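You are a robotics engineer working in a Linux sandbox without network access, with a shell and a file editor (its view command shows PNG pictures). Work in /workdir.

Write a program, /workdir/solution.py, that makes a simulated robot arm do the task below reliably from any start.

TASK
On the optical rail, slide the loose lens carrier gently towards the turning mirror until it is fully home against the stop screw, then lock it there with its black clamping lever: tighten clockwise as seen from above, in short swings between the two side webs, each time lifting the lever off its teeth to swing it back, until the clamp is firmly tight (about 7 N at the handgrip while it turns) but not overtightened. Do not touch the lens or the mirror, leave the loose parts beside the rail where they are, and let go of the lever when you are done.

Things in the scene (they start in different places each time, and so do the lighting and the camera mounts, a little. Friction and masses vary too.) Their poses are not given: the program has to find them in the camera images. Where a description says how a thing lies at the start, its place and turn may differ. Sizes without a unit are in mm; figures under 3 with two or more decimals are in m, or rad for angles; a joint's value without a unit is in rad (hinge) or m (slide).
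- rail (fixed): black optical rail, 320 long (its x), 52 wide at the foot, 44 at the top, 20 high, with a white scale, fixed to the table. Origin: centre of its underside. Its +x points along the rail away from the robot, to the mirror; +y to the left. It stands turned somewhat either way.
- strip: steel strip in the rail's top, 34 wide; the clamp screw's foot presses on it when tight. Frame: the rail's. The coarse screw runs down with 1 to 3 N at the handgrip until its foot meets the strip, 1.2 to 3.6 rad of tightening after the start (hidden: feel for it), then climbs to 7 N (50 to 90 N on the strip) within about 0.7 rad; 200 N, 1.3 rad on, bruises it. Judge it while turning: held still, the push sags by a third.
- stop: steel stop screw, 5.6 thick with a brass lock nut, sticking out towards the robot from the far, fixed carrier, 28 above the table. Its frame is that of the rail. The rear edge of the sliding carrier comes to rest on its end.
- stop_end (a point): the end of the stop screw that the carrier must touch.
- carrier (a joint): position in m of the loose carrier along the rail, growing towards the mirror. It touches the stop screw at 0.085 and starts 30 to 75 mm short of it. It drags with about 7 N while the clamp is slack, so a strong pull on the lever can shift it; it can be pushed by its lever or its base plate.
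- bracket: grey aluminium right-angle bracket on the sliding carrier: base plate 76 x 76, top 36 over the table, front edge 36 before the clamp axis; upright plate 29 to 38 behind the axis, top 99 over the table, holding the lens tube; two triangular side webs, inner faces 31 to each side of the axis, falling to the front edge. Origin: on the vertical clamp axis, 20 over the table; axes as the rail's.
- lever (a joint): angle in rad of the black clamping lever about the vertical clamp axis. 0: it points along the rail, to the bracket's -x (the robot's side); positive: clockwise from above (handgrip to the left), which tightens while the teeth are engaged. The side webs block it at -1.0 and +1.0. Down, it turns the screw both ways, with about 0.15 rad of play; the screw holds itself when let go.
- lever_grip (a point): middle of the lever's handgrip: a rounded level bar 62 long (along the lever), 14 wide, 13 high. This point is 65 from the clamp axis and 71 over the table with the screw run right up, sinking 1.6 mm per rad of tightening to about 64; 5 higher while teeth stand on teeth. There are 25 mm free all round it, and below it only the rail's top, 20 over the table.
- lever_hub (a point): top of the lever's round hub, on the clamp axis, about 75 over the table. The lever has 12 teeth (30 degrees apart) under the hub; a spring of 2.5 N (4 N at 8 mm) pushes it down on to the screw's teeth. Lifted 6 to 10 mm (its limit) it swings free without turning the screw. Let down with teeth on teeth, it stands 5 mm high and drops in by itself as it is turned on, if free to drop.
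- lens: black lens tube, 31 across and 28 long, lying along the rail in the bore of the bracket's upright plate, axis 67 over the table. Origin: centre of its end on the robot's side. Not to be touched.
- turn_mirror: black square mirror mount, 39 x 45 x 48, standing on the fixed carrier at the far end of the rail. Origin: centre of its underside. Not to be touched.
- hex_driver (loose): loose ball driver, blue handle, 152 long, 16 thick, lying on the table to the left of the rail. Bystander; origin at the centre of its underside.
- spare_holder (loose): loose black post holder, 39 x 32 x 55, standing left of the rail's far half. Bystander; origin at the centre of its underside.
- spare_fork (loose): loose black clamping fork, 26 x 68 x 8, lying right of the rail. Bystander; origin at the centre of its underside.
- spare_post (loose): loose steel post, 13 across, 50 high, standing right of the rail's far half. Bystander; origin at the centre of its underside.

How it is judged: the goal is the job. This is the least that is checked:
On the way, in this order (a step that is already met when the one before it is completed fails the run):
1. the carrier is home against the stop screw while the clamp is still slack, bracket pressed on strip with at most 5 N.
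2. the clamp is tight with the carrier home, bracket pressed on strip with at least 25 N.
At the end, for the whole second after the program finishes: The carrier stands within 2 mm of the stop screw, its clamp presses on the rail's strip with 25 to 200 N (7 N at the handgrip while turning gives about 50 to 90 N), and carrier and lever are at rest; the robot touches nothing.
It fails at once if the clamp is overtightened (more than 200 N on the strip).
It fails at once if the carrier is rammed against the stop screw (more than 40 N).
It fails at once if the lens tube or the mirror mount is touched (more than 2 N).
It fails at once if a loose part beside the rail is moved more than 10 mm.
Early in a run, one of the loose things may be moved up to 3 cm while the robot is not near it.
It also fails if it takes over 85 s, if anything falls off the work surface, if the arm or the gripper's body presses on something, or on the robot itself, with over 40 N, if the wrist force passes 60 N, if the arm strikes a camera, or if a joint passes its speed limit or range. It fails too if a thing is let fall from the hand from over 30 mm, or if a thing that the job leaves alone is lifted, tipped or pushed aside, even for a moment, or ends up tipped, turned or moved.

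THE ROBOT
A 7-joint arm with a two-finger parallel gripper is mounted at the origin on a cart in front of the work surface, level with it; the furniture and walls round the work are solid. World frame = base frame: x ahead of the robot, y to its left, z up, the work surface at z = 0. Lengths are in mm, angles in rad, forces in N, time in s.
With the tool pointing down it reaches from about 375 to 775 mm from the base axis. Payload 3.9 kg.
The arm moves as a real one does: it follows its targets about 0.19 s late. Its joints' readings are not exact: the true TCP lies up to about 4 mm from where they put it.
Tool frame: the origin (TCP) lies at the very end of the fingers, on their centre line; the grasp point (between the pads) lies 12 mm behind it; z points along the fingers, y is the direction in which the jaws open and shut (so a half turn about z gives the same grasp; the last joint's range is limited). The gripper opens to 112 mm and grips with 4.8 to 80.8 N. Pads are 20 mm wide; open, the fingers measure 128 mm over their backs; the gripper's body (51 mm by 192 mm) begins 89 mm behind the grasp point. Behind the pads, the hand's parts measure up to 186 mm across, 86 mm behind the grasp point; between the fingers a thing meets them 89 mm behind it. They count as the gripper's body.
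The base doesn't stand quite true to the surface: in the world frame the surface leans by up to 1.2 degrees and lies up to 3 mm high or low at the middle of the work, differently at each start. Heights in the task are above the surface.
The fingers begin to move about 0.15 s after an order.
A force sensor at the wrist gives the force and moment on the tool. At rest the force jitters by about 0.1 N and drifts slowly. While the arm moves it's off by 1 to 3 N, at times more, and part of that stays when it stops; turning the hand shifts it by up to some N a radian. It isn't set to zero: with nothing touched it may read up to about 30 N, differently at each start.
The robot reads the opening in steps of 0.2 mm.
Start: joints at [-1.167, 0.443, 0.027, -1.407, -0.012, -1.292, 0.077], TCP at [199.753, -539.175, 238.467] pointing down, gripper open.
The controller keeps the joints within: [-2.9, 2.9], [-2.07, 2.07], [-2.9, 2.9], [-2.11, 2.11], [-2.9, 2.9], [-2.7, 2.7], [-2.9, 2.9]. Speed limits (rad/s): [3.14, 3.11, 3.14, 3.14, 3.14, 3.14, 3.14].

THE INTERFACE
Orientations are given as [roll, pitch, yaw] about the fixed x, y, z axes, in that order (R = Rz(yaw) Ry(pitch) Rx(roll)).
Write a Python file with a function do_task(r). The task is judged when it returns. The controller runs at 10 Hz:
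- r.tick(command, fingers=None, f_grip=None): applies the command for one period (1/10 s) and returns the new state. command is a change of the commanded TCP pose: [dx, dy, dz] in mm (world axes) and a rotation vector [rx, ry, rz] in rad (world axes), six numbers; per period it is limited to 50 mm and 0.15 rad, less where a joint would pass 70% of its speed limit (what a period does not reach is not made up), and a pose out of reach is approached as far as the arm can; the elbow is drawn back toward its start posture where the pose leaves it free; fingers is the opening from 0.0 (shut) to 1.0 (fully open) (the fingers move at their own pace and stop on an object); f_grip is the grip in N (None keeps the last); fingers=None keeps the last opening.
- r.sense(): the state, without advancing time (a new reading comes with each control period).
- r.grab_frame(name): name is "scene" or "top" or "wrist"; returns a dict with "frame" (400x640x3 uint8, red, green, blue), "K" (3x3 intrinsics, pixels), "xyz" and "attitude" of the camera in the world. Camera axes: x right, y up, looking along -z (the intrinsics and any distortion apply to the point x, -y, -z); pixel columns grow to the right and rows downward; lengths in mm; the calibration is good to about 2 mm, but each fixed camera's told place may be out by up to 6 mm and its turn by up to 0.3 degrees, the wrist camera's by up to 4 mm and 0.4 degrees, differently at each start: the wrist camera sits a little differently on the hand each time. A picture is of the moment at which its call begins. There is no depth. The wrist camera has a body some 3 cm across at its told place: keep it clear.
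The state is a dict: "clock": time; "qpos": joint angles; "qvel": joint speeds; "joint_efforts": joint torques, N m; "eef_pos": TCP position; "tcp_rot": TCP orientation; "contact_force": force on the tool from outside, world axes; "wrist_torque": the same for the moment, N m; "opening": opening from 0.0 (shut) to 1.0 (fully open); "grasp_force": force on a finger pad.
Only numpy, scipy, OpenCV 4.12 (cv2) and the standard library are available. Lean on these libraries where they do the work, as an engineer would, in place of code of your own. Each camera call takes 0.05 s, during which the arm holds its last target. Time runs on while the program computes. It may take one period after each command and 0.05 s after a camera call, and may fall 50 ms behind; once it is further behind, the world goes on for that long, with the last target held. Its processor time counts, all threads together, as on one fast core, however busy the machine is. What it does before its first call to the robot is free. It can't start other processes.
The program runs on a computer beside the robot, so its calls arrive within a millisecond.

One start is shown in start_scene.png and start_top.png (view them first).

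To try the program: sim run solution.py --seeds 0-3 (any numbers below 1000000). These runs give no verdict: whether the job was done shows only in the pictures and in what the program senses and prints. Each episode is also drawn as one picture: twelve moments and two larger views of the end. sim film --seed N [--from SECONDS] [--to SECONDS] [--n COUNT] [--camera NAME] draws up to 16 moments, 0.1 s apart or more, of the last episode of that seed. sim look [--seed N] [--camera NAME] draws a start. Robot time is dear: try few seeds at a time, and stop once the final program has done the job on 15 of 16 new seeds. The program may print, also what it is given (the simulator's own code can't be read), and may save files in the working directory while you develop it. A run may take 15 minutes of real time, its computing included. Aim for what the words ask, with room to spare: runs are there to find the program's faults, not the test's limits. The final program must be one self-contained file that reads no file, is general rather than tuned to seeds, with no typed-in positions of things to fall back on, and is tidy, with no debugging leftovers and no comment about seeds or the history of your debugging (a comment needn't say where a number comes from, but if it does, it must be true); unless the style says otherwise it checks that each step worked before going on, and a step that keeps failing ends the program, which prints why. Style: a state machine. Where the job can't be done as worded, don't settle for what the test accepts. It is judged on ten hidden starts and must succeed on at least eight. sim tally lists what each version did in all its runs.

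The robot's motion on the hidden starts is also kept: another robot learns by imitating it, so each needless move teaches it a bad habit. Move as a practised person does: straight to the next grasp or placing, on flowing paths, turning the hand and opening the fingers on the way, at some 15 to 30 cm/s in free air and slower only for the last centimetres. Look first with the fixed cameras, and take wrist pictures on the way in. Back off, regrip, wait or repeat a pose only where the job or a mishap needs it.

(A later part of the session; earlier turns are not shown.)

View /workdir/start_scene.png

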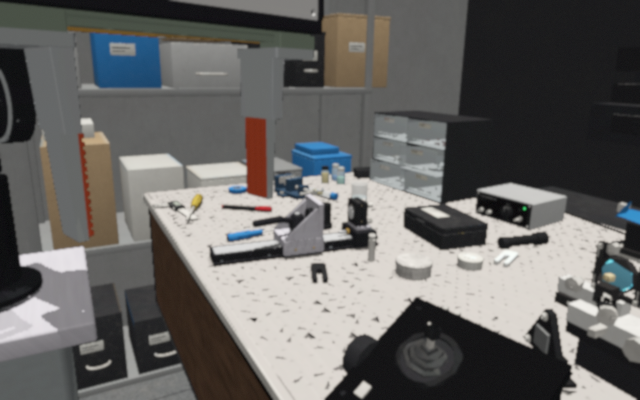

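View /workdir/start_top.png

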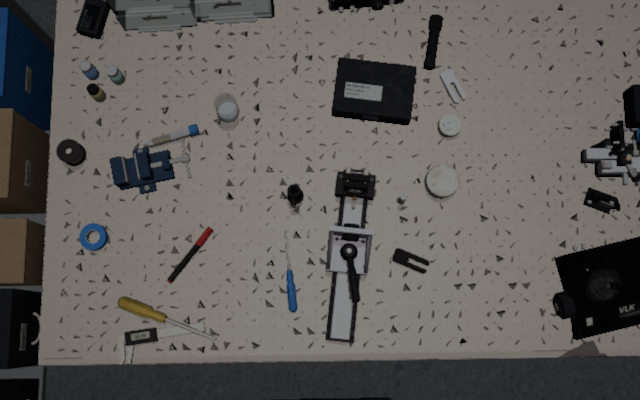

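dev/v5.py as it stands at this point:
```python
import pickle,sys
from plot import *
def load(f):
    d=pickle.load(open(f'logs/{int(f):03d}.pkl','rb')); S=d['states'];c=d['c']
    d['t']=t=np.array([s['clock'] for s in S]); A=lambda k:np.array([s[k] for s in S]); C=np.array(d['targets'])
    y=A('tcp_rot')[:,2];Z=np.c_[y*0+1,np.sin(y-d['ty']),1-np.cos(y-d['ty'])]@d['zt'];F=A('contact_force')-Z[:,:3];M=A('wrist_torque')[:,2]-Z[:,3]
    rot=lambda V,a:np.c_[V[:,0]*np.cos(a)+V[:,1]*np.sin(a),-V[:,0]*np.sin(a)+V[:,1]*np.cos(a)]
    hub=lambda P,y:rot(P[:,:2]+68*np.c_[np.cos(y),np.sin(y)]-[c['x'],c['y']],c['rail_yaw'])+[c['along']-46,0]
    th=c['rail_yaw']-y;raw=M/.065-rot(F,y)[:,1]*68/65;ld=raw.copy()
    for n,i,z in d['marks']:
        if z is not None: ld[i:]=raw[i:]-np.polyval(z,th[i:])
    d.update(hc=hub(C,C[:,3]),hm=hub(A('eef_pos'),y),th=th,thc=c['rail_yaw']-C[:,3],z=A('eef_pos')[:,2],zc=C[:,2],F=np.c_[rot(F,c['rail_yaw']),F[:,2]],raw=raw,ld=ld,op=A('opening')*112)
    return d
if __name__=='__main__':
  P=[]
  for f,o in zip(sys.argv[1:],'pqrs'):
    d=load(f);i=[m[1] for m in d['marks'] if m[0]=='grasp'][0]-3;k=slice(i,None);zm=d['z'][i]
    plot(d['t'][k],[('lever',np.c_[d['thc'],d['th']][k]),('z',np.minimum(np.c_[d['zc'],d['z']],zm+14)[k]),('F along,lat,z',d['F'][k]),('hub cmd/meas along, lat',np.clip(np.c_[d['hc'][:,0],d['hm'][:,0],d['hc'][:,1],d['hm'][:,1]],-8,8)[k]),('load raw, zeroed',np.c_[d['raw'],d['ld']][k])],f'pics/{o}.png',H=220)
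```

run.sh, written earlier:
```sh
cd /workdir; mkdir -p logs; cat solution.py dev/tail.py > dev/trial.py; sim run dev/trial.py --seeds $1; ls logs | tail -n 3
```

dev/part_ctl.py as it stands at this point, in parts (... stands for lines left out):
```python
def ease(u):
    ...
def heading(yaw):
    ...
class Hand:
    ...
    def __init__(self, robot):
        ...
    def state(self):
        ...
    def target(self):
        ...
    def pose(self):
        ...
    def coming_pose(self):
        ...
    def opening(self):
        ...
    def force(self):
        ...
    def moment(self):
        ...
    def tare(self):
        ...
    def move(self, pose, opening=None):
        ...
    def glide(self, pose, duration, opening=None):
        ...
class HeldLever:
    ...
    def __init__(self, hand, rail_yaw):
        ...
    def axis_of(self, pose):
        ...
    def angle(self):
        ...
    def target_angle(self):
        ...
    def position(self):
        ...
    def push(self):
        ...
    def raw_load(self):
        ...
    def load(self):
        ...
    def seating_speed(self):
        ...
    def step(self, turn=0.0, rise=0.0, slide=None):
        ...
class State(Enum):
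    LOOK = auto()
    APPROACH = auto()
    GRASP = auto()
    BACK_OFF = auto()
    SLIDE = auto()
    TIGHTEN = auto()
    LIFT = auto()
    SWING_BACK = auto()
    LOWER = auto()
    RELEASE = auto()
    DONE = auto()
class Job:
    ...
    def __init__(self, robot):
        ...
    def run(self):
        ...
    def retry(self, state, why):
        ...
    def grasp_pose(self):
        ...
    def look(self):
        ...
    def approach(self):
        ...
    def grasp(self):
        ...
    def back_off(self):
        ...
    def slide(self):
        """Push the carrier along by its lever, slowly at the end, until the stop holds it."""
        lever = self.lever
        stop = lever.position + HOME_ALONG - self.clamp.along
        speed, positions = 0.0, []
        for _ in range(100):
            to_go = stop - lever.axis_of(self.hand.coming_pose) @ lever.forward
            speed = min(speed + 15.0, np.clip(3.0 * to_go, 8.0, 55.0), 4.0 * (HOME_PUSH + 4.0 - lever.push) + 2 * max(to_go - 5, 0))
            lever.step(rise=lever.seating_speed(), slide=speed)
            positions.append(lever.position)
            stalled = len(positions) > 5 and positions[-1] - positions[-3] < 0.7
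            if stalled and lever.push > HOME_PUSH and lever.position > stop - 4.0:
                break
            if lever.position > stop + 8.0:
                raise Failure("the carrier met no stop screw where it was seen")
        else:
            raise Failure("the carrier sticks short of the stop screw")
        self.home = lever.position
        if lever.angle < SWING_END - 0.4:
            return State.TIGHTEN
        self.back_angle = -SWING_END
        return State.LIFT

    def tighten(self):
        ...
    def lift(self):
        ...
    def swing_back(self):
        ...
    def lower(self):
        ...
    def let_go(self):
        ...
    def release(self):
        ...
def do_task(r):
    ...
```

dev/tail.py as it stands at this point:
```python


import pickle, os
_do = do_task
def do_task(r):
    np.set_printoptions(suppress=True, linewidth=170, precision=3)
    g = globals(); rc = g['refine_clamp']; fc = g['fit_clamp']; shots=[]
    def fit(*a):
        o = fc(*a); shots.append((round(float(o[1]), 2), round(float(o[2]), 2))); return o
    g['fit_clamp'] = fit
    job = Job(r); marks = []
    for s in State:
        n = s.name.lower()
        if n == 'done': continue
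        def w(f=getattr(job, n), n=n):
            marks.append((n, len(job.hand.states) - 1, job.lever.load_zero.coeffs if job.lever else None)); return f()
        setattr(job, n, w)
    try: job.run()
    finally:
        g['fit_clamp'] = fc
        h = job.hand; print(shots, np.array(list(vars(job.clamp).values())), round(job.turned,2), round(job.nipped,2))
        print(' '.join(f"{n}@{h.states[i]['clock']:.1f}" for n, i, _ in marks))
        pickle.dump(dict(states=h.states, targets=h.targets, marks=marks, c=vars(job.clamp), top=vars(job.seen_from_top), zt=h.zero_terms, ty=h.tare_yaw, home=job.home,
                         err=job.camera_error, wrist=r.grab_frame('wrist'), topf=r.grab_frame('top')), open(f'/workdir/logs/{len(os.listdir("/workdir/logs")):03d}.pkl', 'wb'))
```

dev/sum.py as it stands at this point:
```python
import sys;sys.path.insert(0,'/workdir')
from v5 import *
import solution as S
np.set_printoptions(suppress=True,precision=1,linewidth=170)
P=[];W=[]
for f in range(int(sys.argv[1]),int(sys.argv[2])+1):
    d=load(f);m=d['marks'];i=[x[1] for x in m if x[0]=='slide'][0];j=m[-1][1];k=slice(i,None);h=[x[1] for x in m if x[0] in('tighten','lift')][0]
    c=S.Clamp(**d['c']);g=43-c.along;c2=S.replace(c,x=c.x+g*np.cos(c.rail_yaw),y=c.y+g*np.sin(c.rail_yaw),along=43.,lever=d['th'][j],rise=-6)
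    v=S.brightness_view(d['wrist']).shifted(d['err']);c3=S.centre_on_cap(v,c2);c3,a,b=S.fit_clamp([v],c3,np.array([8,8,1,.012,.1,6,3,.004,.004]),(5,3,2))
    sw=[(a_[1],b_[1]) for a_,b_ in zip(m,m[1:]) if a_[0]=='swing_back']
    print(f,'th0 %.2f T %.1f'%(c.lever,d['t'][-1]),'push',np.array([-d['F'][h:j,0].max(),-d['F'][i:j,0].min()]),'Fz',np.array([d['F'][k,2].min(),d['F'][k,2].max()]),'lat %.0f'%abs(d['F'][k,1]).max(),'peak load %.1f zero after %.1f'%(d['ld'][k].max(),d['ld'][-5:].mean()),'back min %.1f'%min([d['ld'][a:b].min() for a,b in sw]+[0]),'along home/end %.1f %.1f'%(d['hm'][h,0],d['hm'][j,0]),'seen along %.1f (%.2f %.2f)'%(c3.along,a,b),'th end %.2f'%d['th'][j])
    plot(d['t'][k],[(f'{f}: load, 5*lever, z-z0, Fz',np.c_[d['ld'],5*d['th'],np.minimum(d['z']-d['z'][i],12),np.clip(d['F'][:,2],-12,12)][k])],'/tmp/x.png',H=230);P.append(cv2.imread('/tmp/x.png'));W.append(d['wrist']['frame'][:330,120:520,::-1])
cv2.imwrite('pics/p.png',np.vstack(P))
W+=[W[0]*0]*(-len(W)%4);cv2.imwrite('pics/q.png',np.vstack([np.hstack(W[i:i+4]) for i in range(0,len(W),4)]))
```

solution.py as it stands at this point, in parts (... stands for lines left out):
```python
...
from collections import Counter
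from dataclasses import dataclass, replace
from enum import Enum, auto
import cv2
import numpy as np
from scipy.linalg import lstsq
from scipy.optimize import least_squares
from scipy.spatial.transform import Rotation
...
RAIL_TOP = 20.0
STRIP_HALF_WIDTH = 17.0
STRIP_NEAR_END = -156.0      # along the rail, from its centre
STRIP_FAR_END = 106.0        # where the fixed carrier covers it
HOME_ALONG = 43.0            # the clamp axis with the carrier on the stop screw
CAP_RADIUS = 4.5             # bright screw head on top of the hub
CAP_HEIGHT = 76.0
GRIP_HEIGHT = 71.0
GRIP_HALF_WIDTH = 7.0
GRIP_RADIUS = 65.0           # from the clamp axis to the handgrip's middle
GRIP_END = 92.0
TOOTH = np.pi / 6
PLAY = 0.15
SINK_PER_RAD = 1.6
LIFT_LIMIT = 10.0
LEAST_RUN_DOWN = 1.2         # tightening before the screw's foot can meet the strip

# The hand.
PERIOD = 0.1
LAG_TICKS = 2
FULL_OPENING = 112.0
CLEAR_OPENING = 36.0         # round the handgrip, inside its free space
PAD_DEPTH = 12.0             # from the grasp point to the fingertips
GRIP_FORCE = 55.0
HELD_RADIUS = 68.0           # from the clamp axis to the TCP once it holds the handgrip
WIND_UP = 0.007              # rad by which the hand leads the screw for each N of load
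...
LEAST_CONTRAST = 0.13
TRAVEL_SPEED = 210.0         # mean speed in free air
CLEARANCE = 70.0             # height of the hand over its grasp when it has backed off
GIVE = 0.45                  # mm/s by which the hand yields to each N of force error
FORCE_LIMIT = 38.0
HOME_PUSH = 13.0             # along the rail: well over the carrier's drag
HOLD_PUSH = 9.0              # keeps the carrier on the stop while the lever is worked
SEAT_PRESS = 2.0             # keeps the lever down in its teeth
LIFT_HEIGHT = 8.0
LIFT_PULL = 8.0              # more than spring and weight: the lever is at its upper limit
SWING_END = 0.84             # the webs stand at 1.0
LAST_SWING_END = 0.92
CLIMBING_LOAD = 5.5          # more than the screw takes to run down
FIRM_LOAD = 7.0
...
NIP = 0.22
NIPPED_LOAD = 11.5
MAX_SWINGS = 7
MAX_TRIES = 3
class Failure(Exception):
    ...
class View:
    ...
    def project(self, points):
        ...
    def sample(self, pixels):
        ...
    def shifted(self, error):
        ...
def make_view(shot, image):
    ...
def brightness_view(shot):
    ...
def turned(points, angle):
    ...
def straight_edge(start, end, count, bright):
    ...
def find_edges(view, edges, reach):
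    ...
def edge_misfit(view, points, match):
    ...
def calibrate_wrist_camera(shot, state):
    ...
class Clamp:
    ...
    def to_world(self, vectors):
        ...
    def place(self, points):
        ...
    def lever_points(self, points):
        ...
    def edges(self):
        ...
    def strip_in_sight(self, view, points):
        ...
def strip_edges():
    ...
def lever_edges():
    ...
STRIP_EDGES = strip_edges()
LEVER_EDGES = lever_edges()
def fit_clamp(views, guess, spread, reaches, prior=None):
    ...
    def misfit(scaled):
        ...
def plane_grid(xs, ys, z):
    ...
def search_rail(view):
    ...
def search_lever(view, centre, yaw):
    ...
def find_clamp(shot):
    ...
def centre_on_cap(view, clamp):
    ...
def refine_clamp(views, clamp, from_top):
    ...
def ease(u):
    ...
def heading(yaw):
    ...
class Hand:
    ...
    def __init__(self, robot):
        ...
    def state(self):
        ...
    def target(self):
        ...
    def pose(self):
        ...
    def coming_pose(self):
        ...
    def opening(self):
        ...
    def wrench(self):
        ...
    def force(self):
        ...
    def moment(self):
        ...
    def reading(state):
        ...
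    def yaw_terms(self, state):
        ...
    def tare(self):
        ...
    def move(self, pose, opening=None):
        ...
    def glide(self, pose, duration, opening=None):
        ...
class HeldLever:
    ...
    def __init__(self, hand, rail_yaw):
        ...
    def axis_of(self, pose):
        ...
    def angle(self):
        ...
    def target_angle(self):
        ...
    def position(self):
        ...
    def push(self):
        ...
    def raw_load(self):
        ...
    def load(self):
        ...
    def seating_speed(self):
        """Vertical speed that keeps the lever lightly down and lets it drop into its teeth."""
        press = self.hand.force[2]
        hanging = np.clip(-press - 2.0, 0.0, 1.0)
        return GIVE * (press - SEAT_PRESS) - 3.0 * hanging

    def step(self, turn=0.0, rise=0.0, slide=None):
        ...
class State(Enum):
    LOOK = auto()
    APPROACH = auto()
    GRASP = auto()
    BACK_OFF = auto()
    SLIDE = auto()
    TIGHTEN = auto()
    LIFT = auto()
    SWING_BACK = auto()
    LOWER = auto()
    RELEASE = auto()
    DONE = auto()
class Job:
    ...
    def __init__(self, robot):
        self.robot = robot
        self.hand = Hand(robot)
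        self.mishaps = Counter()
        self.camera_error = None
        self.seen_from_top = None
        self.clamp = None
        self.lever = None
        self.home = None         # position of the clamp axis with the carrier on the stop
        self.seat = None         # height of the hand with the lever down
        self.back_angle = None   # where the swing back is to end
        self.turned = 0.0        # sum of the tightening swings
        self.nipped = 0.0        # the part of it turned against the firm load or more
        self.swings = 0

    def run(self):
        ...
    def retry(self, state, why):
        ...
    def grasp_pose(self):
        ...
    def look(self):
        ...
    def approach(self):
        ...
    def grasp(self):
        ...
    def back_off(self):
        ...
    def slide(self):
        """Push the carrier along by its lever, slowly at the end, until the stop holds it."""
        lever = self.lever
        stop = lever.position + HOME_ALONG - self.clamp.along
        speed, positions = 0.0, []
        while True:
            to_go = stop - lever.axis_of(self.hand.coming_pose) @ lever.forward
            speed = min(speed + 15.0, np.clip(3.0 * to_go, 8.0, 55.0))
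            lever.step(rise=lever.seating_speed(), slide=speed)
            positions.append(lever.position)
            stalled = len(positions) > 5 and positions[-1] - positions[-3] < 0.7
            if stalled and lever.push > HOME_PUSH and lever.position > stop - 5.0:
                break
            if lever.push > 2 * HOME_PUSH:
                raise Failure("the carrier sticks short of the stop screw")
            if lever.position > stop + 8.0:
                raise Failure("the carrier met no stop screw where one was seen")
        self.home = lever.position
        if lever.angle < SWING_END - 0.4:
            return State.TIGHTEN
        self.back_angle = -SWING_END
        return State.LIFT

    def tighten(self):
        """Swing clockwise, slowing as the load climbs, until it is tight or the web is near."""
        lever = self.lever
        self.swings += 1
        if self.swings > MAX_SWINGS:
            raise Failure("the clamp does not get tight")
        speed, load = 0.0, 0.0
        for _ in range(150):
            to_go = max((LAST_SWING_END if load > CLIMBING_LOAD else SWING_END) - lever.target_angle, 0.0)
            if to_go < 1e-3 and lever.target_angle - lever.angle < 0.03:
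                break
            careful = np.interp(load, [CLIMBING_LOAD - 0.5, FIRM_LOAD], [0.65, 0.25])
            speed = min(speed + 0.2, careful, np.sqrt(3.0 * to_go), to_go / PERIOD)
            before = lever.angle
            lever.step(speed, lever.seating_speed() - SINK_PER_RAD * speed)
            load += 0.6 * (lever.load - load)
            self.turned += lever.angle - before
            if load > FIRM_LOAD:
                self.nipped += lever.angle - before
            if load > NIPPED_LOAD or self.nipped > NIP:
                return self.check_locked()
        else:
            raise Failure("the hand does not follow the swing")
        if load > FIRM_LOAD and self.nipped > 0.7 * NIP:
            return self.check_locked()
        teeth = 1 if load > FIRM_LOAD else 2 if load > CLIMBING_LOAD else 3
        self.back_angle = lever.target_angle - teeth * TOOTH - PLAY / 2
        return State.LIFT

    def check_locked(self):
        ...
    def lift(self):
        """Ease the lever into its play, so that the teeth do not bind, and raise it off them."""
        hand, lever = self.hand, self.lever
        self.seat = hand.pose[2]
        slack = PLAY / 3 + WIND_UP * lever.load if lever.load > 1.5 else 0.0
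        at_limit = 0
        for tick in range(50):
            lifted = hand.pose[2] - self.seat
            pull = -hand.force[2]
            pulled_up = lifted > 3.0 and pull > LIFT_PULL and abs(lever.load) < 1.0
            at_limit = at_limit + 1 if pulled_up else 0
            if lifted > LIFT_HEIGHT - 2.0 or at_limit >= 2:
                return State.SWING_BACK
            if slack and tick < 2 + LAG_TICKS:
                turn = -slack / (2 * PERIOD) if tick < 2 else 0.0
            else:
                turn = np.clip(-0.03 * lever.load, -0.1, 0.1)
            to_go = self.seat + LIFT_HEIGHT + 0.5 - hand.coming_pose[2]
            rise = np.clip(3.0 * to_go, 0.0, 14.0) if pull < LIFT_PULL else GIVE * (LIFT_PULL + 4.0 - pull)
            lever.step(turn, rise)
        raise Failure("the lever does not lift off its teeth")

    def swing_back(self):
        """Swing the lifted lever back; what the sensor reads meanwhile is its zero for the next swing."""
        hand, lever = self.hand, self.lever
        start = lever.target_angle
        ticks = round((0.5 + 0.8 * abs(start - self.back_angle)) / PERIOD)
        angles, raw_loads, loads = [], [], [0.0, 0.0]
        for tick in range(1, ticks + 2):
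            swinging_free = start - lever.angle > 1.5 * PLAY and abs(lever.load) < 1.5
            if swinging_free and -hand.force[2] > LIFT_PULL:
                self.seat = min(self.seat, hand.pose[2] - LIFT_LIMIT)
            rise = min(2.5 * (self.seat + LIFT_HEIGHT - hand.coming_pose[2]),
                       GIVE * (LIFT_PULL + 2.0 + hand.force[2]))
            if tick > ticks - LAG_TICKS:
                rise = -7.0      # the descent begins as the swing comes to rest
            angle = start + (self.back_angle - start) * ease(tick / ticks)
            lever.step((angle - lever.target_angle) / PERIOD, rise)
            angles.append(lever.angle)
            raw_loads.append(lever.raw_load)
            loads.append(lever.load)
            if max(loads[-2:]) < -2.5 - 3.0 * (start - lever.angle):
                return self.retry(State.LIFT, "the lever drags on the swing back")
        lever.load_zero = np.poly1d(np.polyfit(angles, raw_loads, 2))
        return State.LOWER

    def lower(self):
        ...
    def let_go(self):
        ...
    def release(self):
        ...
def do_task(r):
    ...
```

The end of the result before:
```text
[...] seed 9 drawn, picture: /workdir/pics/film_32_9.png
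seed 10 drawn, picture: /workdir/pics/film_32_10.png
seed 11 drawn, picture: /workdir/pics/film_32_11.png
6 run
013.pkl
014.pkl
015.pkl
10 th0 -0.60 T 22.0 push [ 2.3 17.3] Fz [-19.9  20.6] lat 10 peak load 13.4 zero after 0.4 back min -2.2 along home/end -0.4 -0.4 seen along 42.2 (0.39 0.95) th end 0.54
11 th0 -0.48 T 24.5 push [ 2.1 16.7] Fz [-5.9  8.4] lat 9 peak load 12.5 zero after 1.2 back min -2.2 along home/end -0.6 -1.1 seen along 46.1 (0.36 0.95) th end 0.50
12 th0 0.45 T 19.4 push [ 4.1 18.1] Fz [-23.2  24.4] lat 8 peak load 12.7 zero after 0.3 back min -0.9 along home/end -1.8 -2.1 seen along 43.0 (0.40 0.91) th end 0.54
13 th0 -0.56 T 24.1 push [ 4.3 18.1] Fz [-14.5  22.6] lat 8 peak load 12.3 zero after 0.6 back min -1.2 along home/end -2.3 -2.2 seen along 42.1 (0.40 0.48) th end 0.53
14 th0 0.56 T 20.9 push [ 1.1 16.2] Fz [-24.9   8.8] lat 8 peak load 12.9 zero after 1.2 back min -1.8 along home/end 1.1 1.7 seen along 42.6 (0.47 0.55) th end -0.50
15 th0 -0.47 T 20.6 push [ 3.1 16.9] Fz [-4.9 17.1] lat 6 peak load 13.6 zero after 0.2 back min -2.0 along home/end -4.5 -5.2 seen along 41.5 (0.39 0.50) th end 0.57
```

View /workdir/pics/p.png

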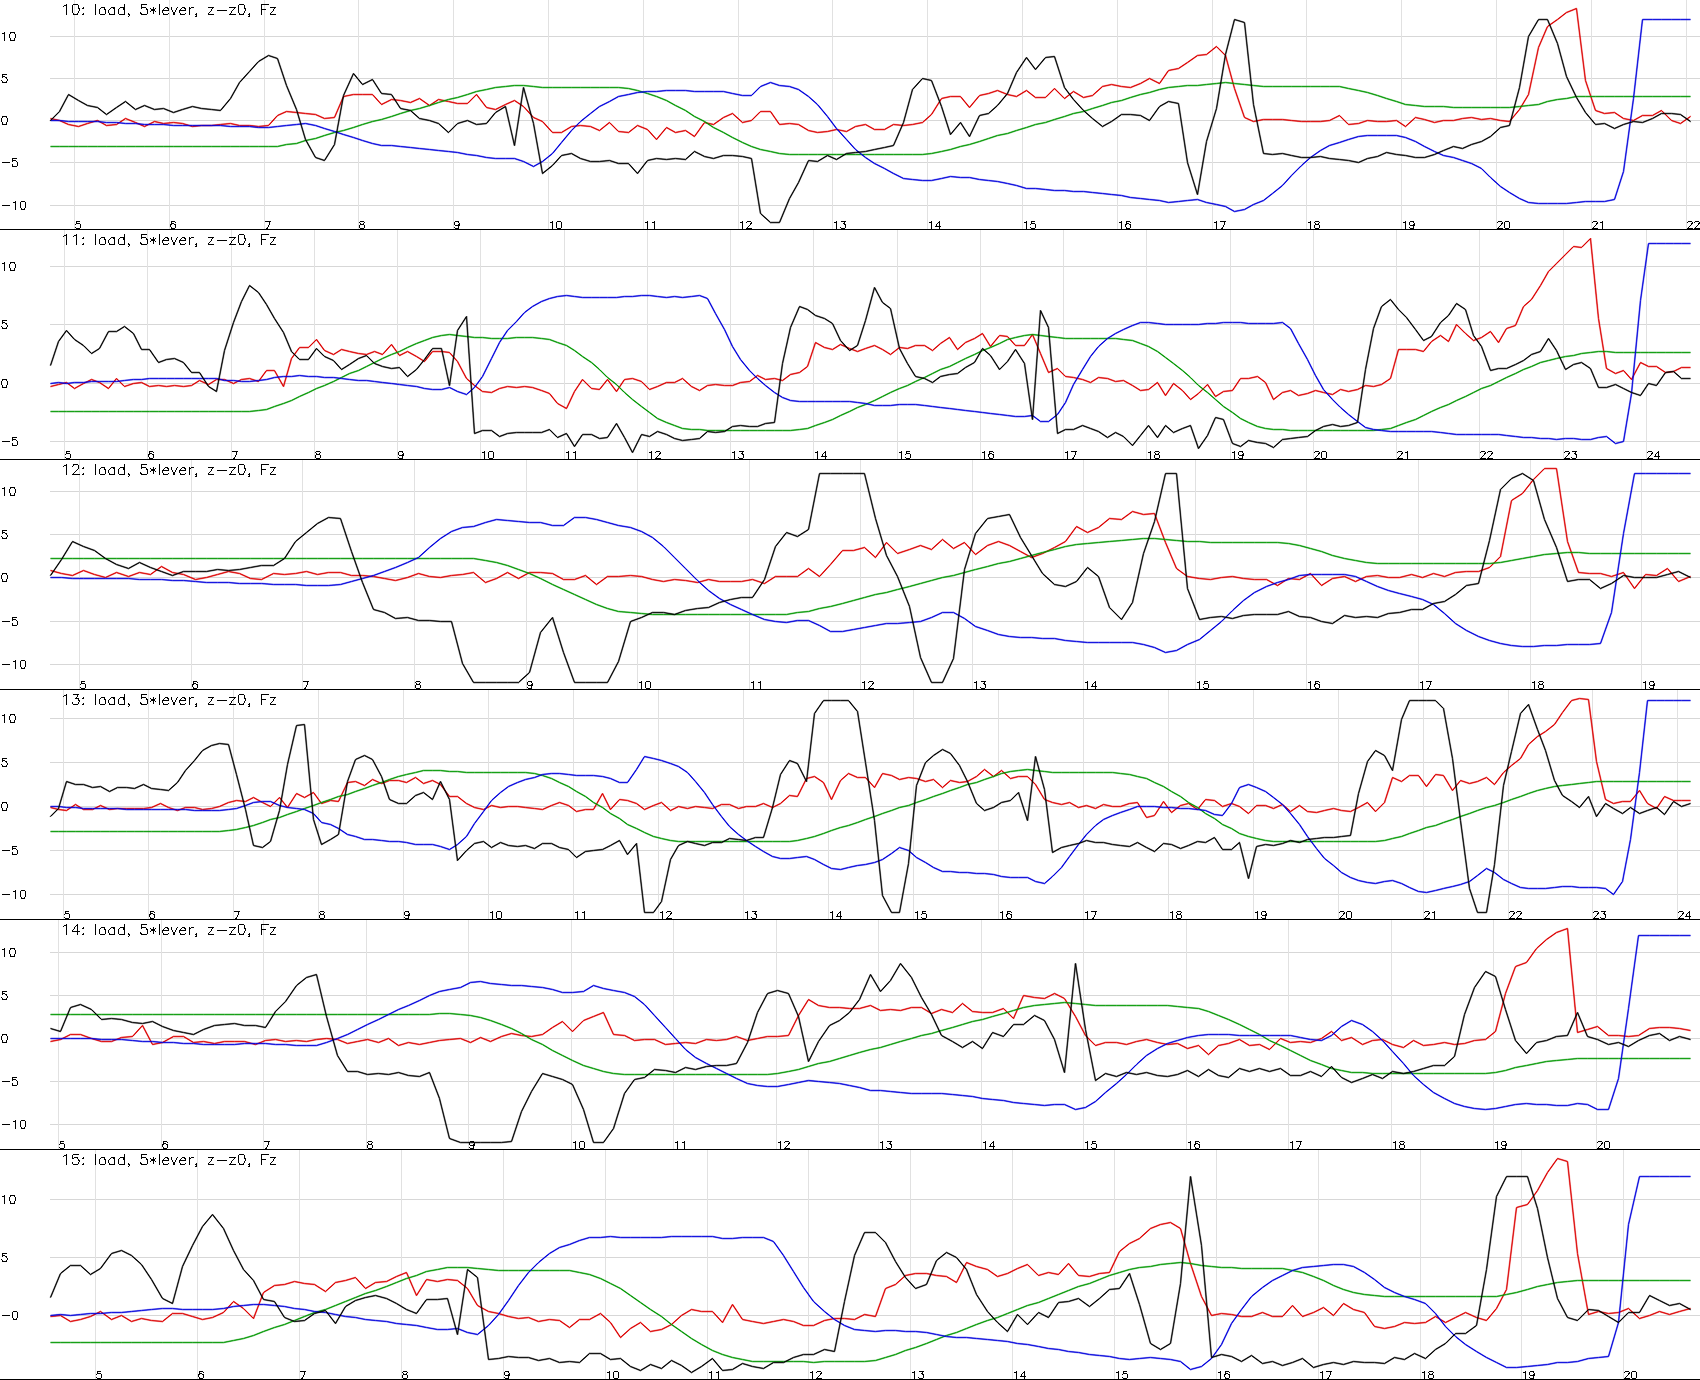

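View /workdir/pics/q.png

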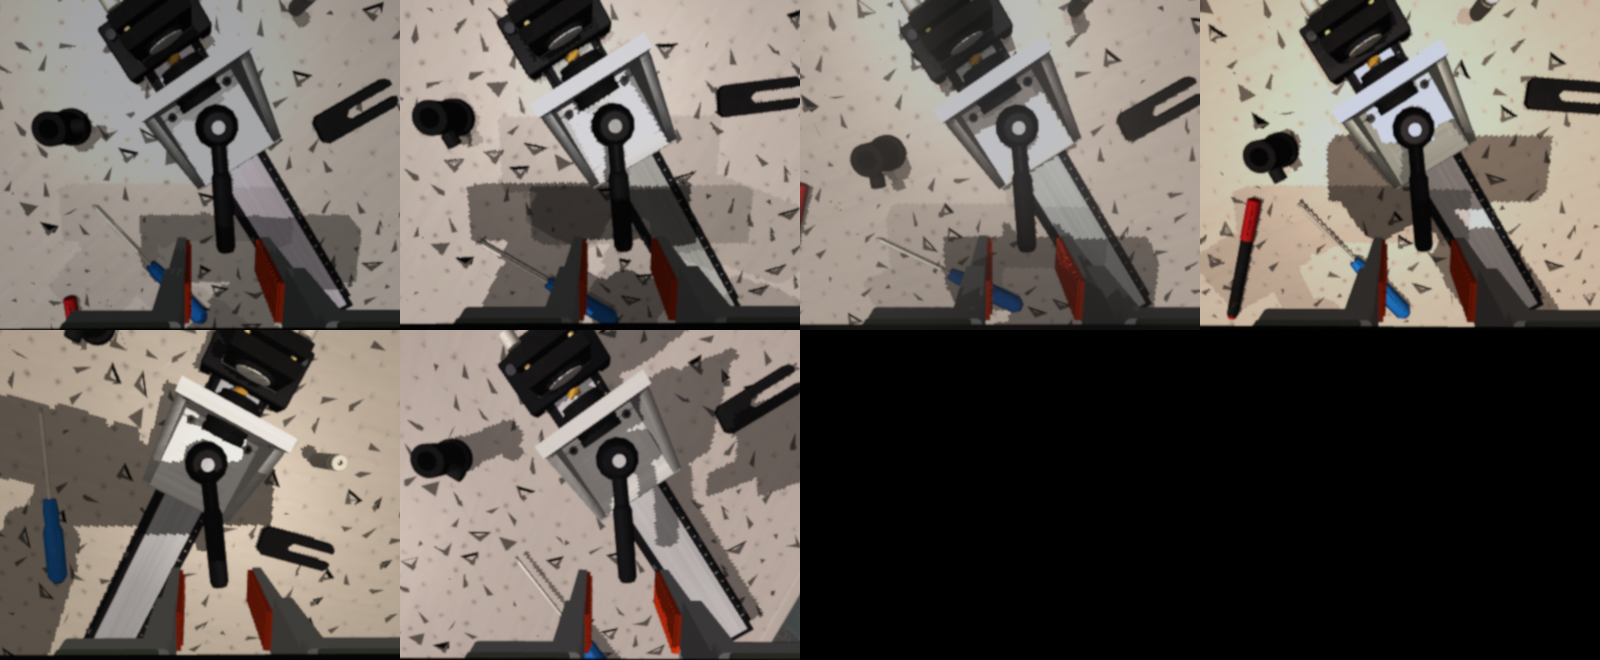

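```bash
cd /workdir; python3 - <<'E'
s=open('solution.py').read()
def rep(a,b):
    global s
    assert s.count(a)==1,a
    s=s.replace(a,b)
rep('''        hanging = np.clip(-press - 2.0, 0.0, 1.0)
        return GIVE * (press - SEAT_PRESS) - 3.0 * hanging
''','''        hanging = press < -2.0 and abs(self.load) < 2.0
        return -6.0 if hanging else np.clip(0.6 * GIVE * (press - SEAT_PRESS), -1.5, 2.0)
''')
rep("        while True:\n","        for _ in range(100):\n")
rep('''where one was seen")
''','''where one was seen")
        else:
            raise Failure("the hand does not follow the push")
''')
rep("lever.position > stop - 5.0","lever.position > stop - 8.0")
rep("careful = np.interp(load, [","careful = np.interp(max(load, self.last_load), [")
rep("        teeth = 1 if","        self.last_load = load\n        teeth = 1 if")
rep("        self.swings = 0\n","        self.last_load = 0.0     # at the end of the last of them\n        self.swings = 0\n")
rep('''            swinging_free = start - lever.angle > 1.5 * PLAY and abs(lever.load) < 1.5
            if swinging_free and -hand.force[2] > LIFT_PULL:
''','''            off_teeth = hand.pose[2] - self.seat > TOOTH_HEIGHT or start - lever.angle > 1.5 * PLAY
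            if off_teeth and abs(lever.load) < 1.5 and -hand.force[2] > LIFT_PULL:
''')
rep("PLAY = 0.15\n","TOOTH_HEIGHT = 5.0\nPLAY = 0.15\n")
rep("if lifted > LIFT_HEIGHT - 2.0 or at_limit >= 2:","if lifted > TOOTH_HEIGHT + 1.0 or at_limit >= 2:")
open('solution.py','w').write(s)
t=open('dev/tail.py').read()
t=t.replace("o = fc(*a); shots","o = fc(*a); g['_v']=(a[0],o[0]); shots").replace("err=job.camera_error,","err=job.camera_error, views=[vars(v) for v in g['_v'][0]],")
open('dev/tail.py','w').write(t)
E
sed -i "s/'along home\/end %.1f %.1f'%(d\['hm'\]\[h,0\],d\['hm'\]\[j,0\])/'travel-gap %.1f end-home %.1f'%(d['hm'][h,0]-d['hm'][i,0]-g,d['hm'][j,0]-d['hm'][h,0])/" dev/sum.py
bash dev/run.sh 8,9,11,20,21,22 | grep -v -e drawn -e printed; python3 dev/sum.py 16 21
```

View /workdir/pics/p.png

```text
seed 8: ran (24.74 s, 0.29 s of it while the program computed)
  peaks (forces smoothed over 0.04 s; joint_speed as a share of its limit): {'wrist_N': 31.71, 'joint_speed': 0.42}
    The carrier is home and its clamp is tight.
    [(0.59, 0.91), (0.46, 0.86), (0.54, 0.82), (0.59, 0.95)] [531.354  56.629   7.104   0.181  -0.559   8.369   5.189  -0.001  -0.002] 3.84 0.2
    look@0.0 approach@0.0 grasp@4.4 slide@4.8 tighten@6.6 lift@9.1 swing_back@10.1 lower@12.0 tighten@13.3 lift@16.2 swing_back@17.2 lower@19.1 tighten@20.2 release@22.0
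seed 9: ran (21.13 s, 0.28 s of it while the program computed)
  peaks (forces smoothed over 0.04 s; joint_speed as a share of its limit): {'wrist_N': 31.77, 'joint_speed': 0.41}
    The carrier is home and its clamp is tight.
    [(0.56, 0.93), (0.57, 1.0), (0.54, 0.91), (0.35, 0.93)] [484.648  10.081   6.672   0.245   0.45  -18.973   0.381  -0.002  -0.003] 1.93 0.17
    look@0.0 approach@0.0 grasp@4.3 slide@4.7 lift@7.2 swing_back@8.3 lower@9.9 tighten@11.1 lift@14.5 swing_back@15.5 lower@16.5 tighten@17.4 release@18.4
seed 11: ran (22.05 s, 0.3 s of it while the program computed)
  peaks (forces smoothed over 0.04 s; joint_speed as a share of its limit): {'wrist_N': 18.91, 'joint_speed': 0.42}
    The carrier is home and its clamp is tight.
    [(0.57, 0.91), (0.5, 0.59), (0.54, 0.75), (0.57, 0.84)] [504.056 -34.512   3.309  -0.59   -0.472  10.025  -1.776  -0.008  -0.008] 3.19 0.18
    look@0.0 approach@0.0 grasp@4.2 slide@4.5 tighten@6.0 lift@8.4 swing_back@9.4 lower@11.3 tighten@12.3 lift@15.6 swing_back@16.4 lower@17.4 tighten@18.4 release@19.4
seed 20: ran (28.53 s, 0.28 s of it while the program computed)
  peaks (forces smoothed over 0.04 s; joint_speed as a share of its limit): {'wrist_N': 30.74, 'joint_speed': 0.42}
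    The carrier is home and its clamp is tight.
    [(0.53, 0.8), (0.5, 0.95), (0.44, 0.89), (0.25, 0.91)] [524.517 -38.303   5.582   0.264   0.259 -10.61   -1.128  -0.009  -0.013] 4.11 0.2
    look@0.0 approach@0.0 grasp@4.1 slide@4.5 tighten@6.8 lift@8.1 swing_back@9.1 lower@11.0 tighten@11.8 lift@14.7 swing_back@15.6 lower@17.5 tighten@18.5 lift@21.7 swing_back@22.7 lower@23.7 tighten@24.7 release@25.8
seed 21: ran (30.3 s, 0.25 s of it while the program computed)
  peaks (forces smoothed over 0.04 s; joint_speed as a share of its limit): {'wrist_N': 18.38, 'joint_speed': 0.43}
    The carrier is home and its clamp is tight.
    [(0.53, 0.91), (0.45, 1.0), (0.47, 0.95), (0.3, 0.91)] [536.258 -34.221   4.844  -0.544   0.25  -10.575   3.899  -0.014   0.011] 4.63 0.16
    look@0.0 approach@0.0 grasp@4.4 slide@4.8 tighten@7.0 lift@8.3 swing_back@9.3 lower@11.2 tighten@12.6 lift@15.5 swing_back@16.5 lower@18.3 tighten@19.2 lift@22.1 swing_back@23.1 lower@25.0 tighten@25.9 release@27.6
seed 22: ran (23.92 s, 0.28 s of it while the program computed)
  peaks (forces smoothed over 0.04 s; joint_speed as a share of its limit): {'wrist_N': 31.11, 'joint_speed': 0.41}
    The carrier is home and its clamp is tight.
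    [(0.57, 0.93), (0.38, 0.93), (0.46, 0.95), (0.53, 0.98)] [551.06   -0.426   3.738   0.046  -0.501 -14.233   3.198  -0.003   0.003] 3.25 0.21
    look@0.0 approach@0.0 grasp@4.2 slide@4.6 tighten@7.2 lift@9.7 swing_back@10.7 lower@12.6 tighten@13.8 lift@17.1 swing_back@18.1 lower@19.1 tighten@20.1 release@21.2
6 run
019.pkl
020.pkl
021.pkl
16 th0 0.45 T 19.7 push [ 1.9 17.5] Fz [-16.8  27.4] lat 8 peak load 12.4 zero after -0.1 back min -0.8 travel-gap 1.2 end-home -0.5 seen along 47.9 (0.35 0.91) th end 0.51
17 th0 -0.47 T 20.6 push [ 3.3 16.6] Fz [-4.9 12.4] lat 6 peak load 12.2 zero after 0.1 back min -2.0 travel-gap -1.4 end-home -0.6 seen along 40.9 (0.39 0.95) th end 0.51
18 th0 -0.56 T 23.3 push [ 2.5 18.7] Fz [-21.6  25.6] lat 8 peak load 12.8 zero after -0.0 back min -1.1 travel-gap 0.0 end-home 0.5 seen along 43.0 (0.38 0.98) th end 0.03
19 th0 0.26 T 27.1 push [ 2.  17.5] Fz [-13.9  26.4] lat 10 peak load 12.3 zero after 0.3 back min -1.2 travel-gap 0.8 end-home 0.1 seen along 42.3 (0.38 0.86) th end 0.54
20 th0 -0.50 T 22.5 push [ 2.1 18.7] Fz [-14.7  24.1] lat 9 peak load 12.3 zero after 0.4 back min -0.5 travel-gap 1.1 end-home 0.1 seen along 41.3 (0.36 0.95) th end 0.54
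21 th0 0.25 T 28.9 push [ 1.4 16.6] Fz [-7.8  8.2] lat 6 peak load 13.1 zero after 0.6 back min -1.9 travel-gap 2.2 end-home -0.1 seen along 43.0 (0.35 0.98) th end -0.01
```

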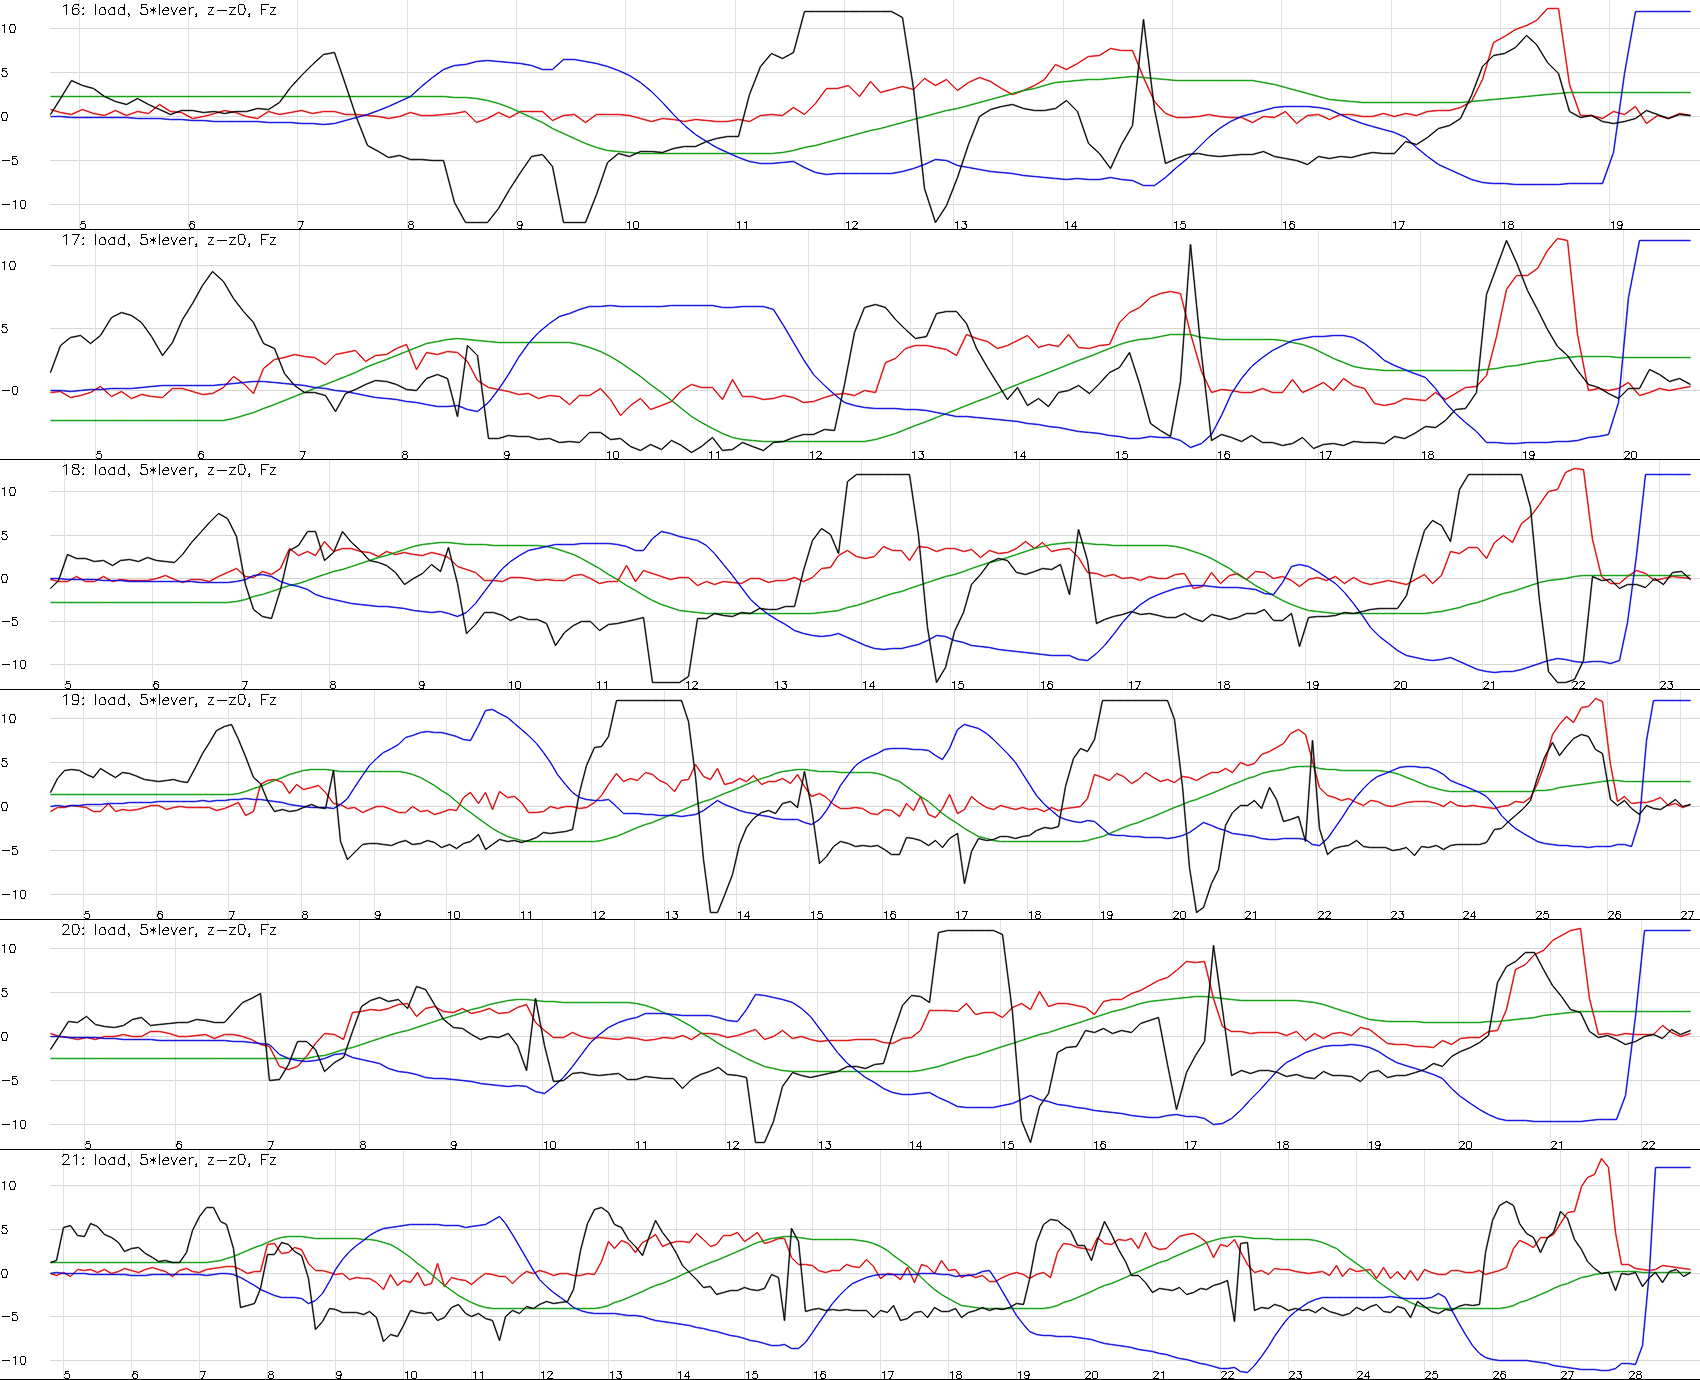

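```bash
cd /workdir; cat > dev/v9.py <<'E'
from v5 import *
d=load(sys.argv[1]);S=d['states'];k=(d['t']>8)&(d['t']<22);A=lambda n:np.array([s[n] for s in S]);q=A('qpos')[k];q=q-q.mean(0)
plot(d['t'][k],[('lever',d['th'][k]),('z',np.c_[d['zc'],d['z']][k]),('F',d['F'][k]),('hub',np.c_[d['hc'][:,0],d['hm'][:,0]][k]),('q2 q4 q6',q[:,[1,3,5]]),('q1 q3 q5',q[:,[0,2,4]]),('roll pitch',np.c_[A('tcp_rot')[:,0]%(2*np.pi)-np.pi,A('tcp_rot')[:,1]][k]),('eff 2 4 6',(A('joint_efforts')-A('joint_efforts')[k].mean(0))[k][:,[1,3,5]])],'pics/p.png',H=190)
E
python3 dev/v9.py 19
```

View /workdir/pics/p.png

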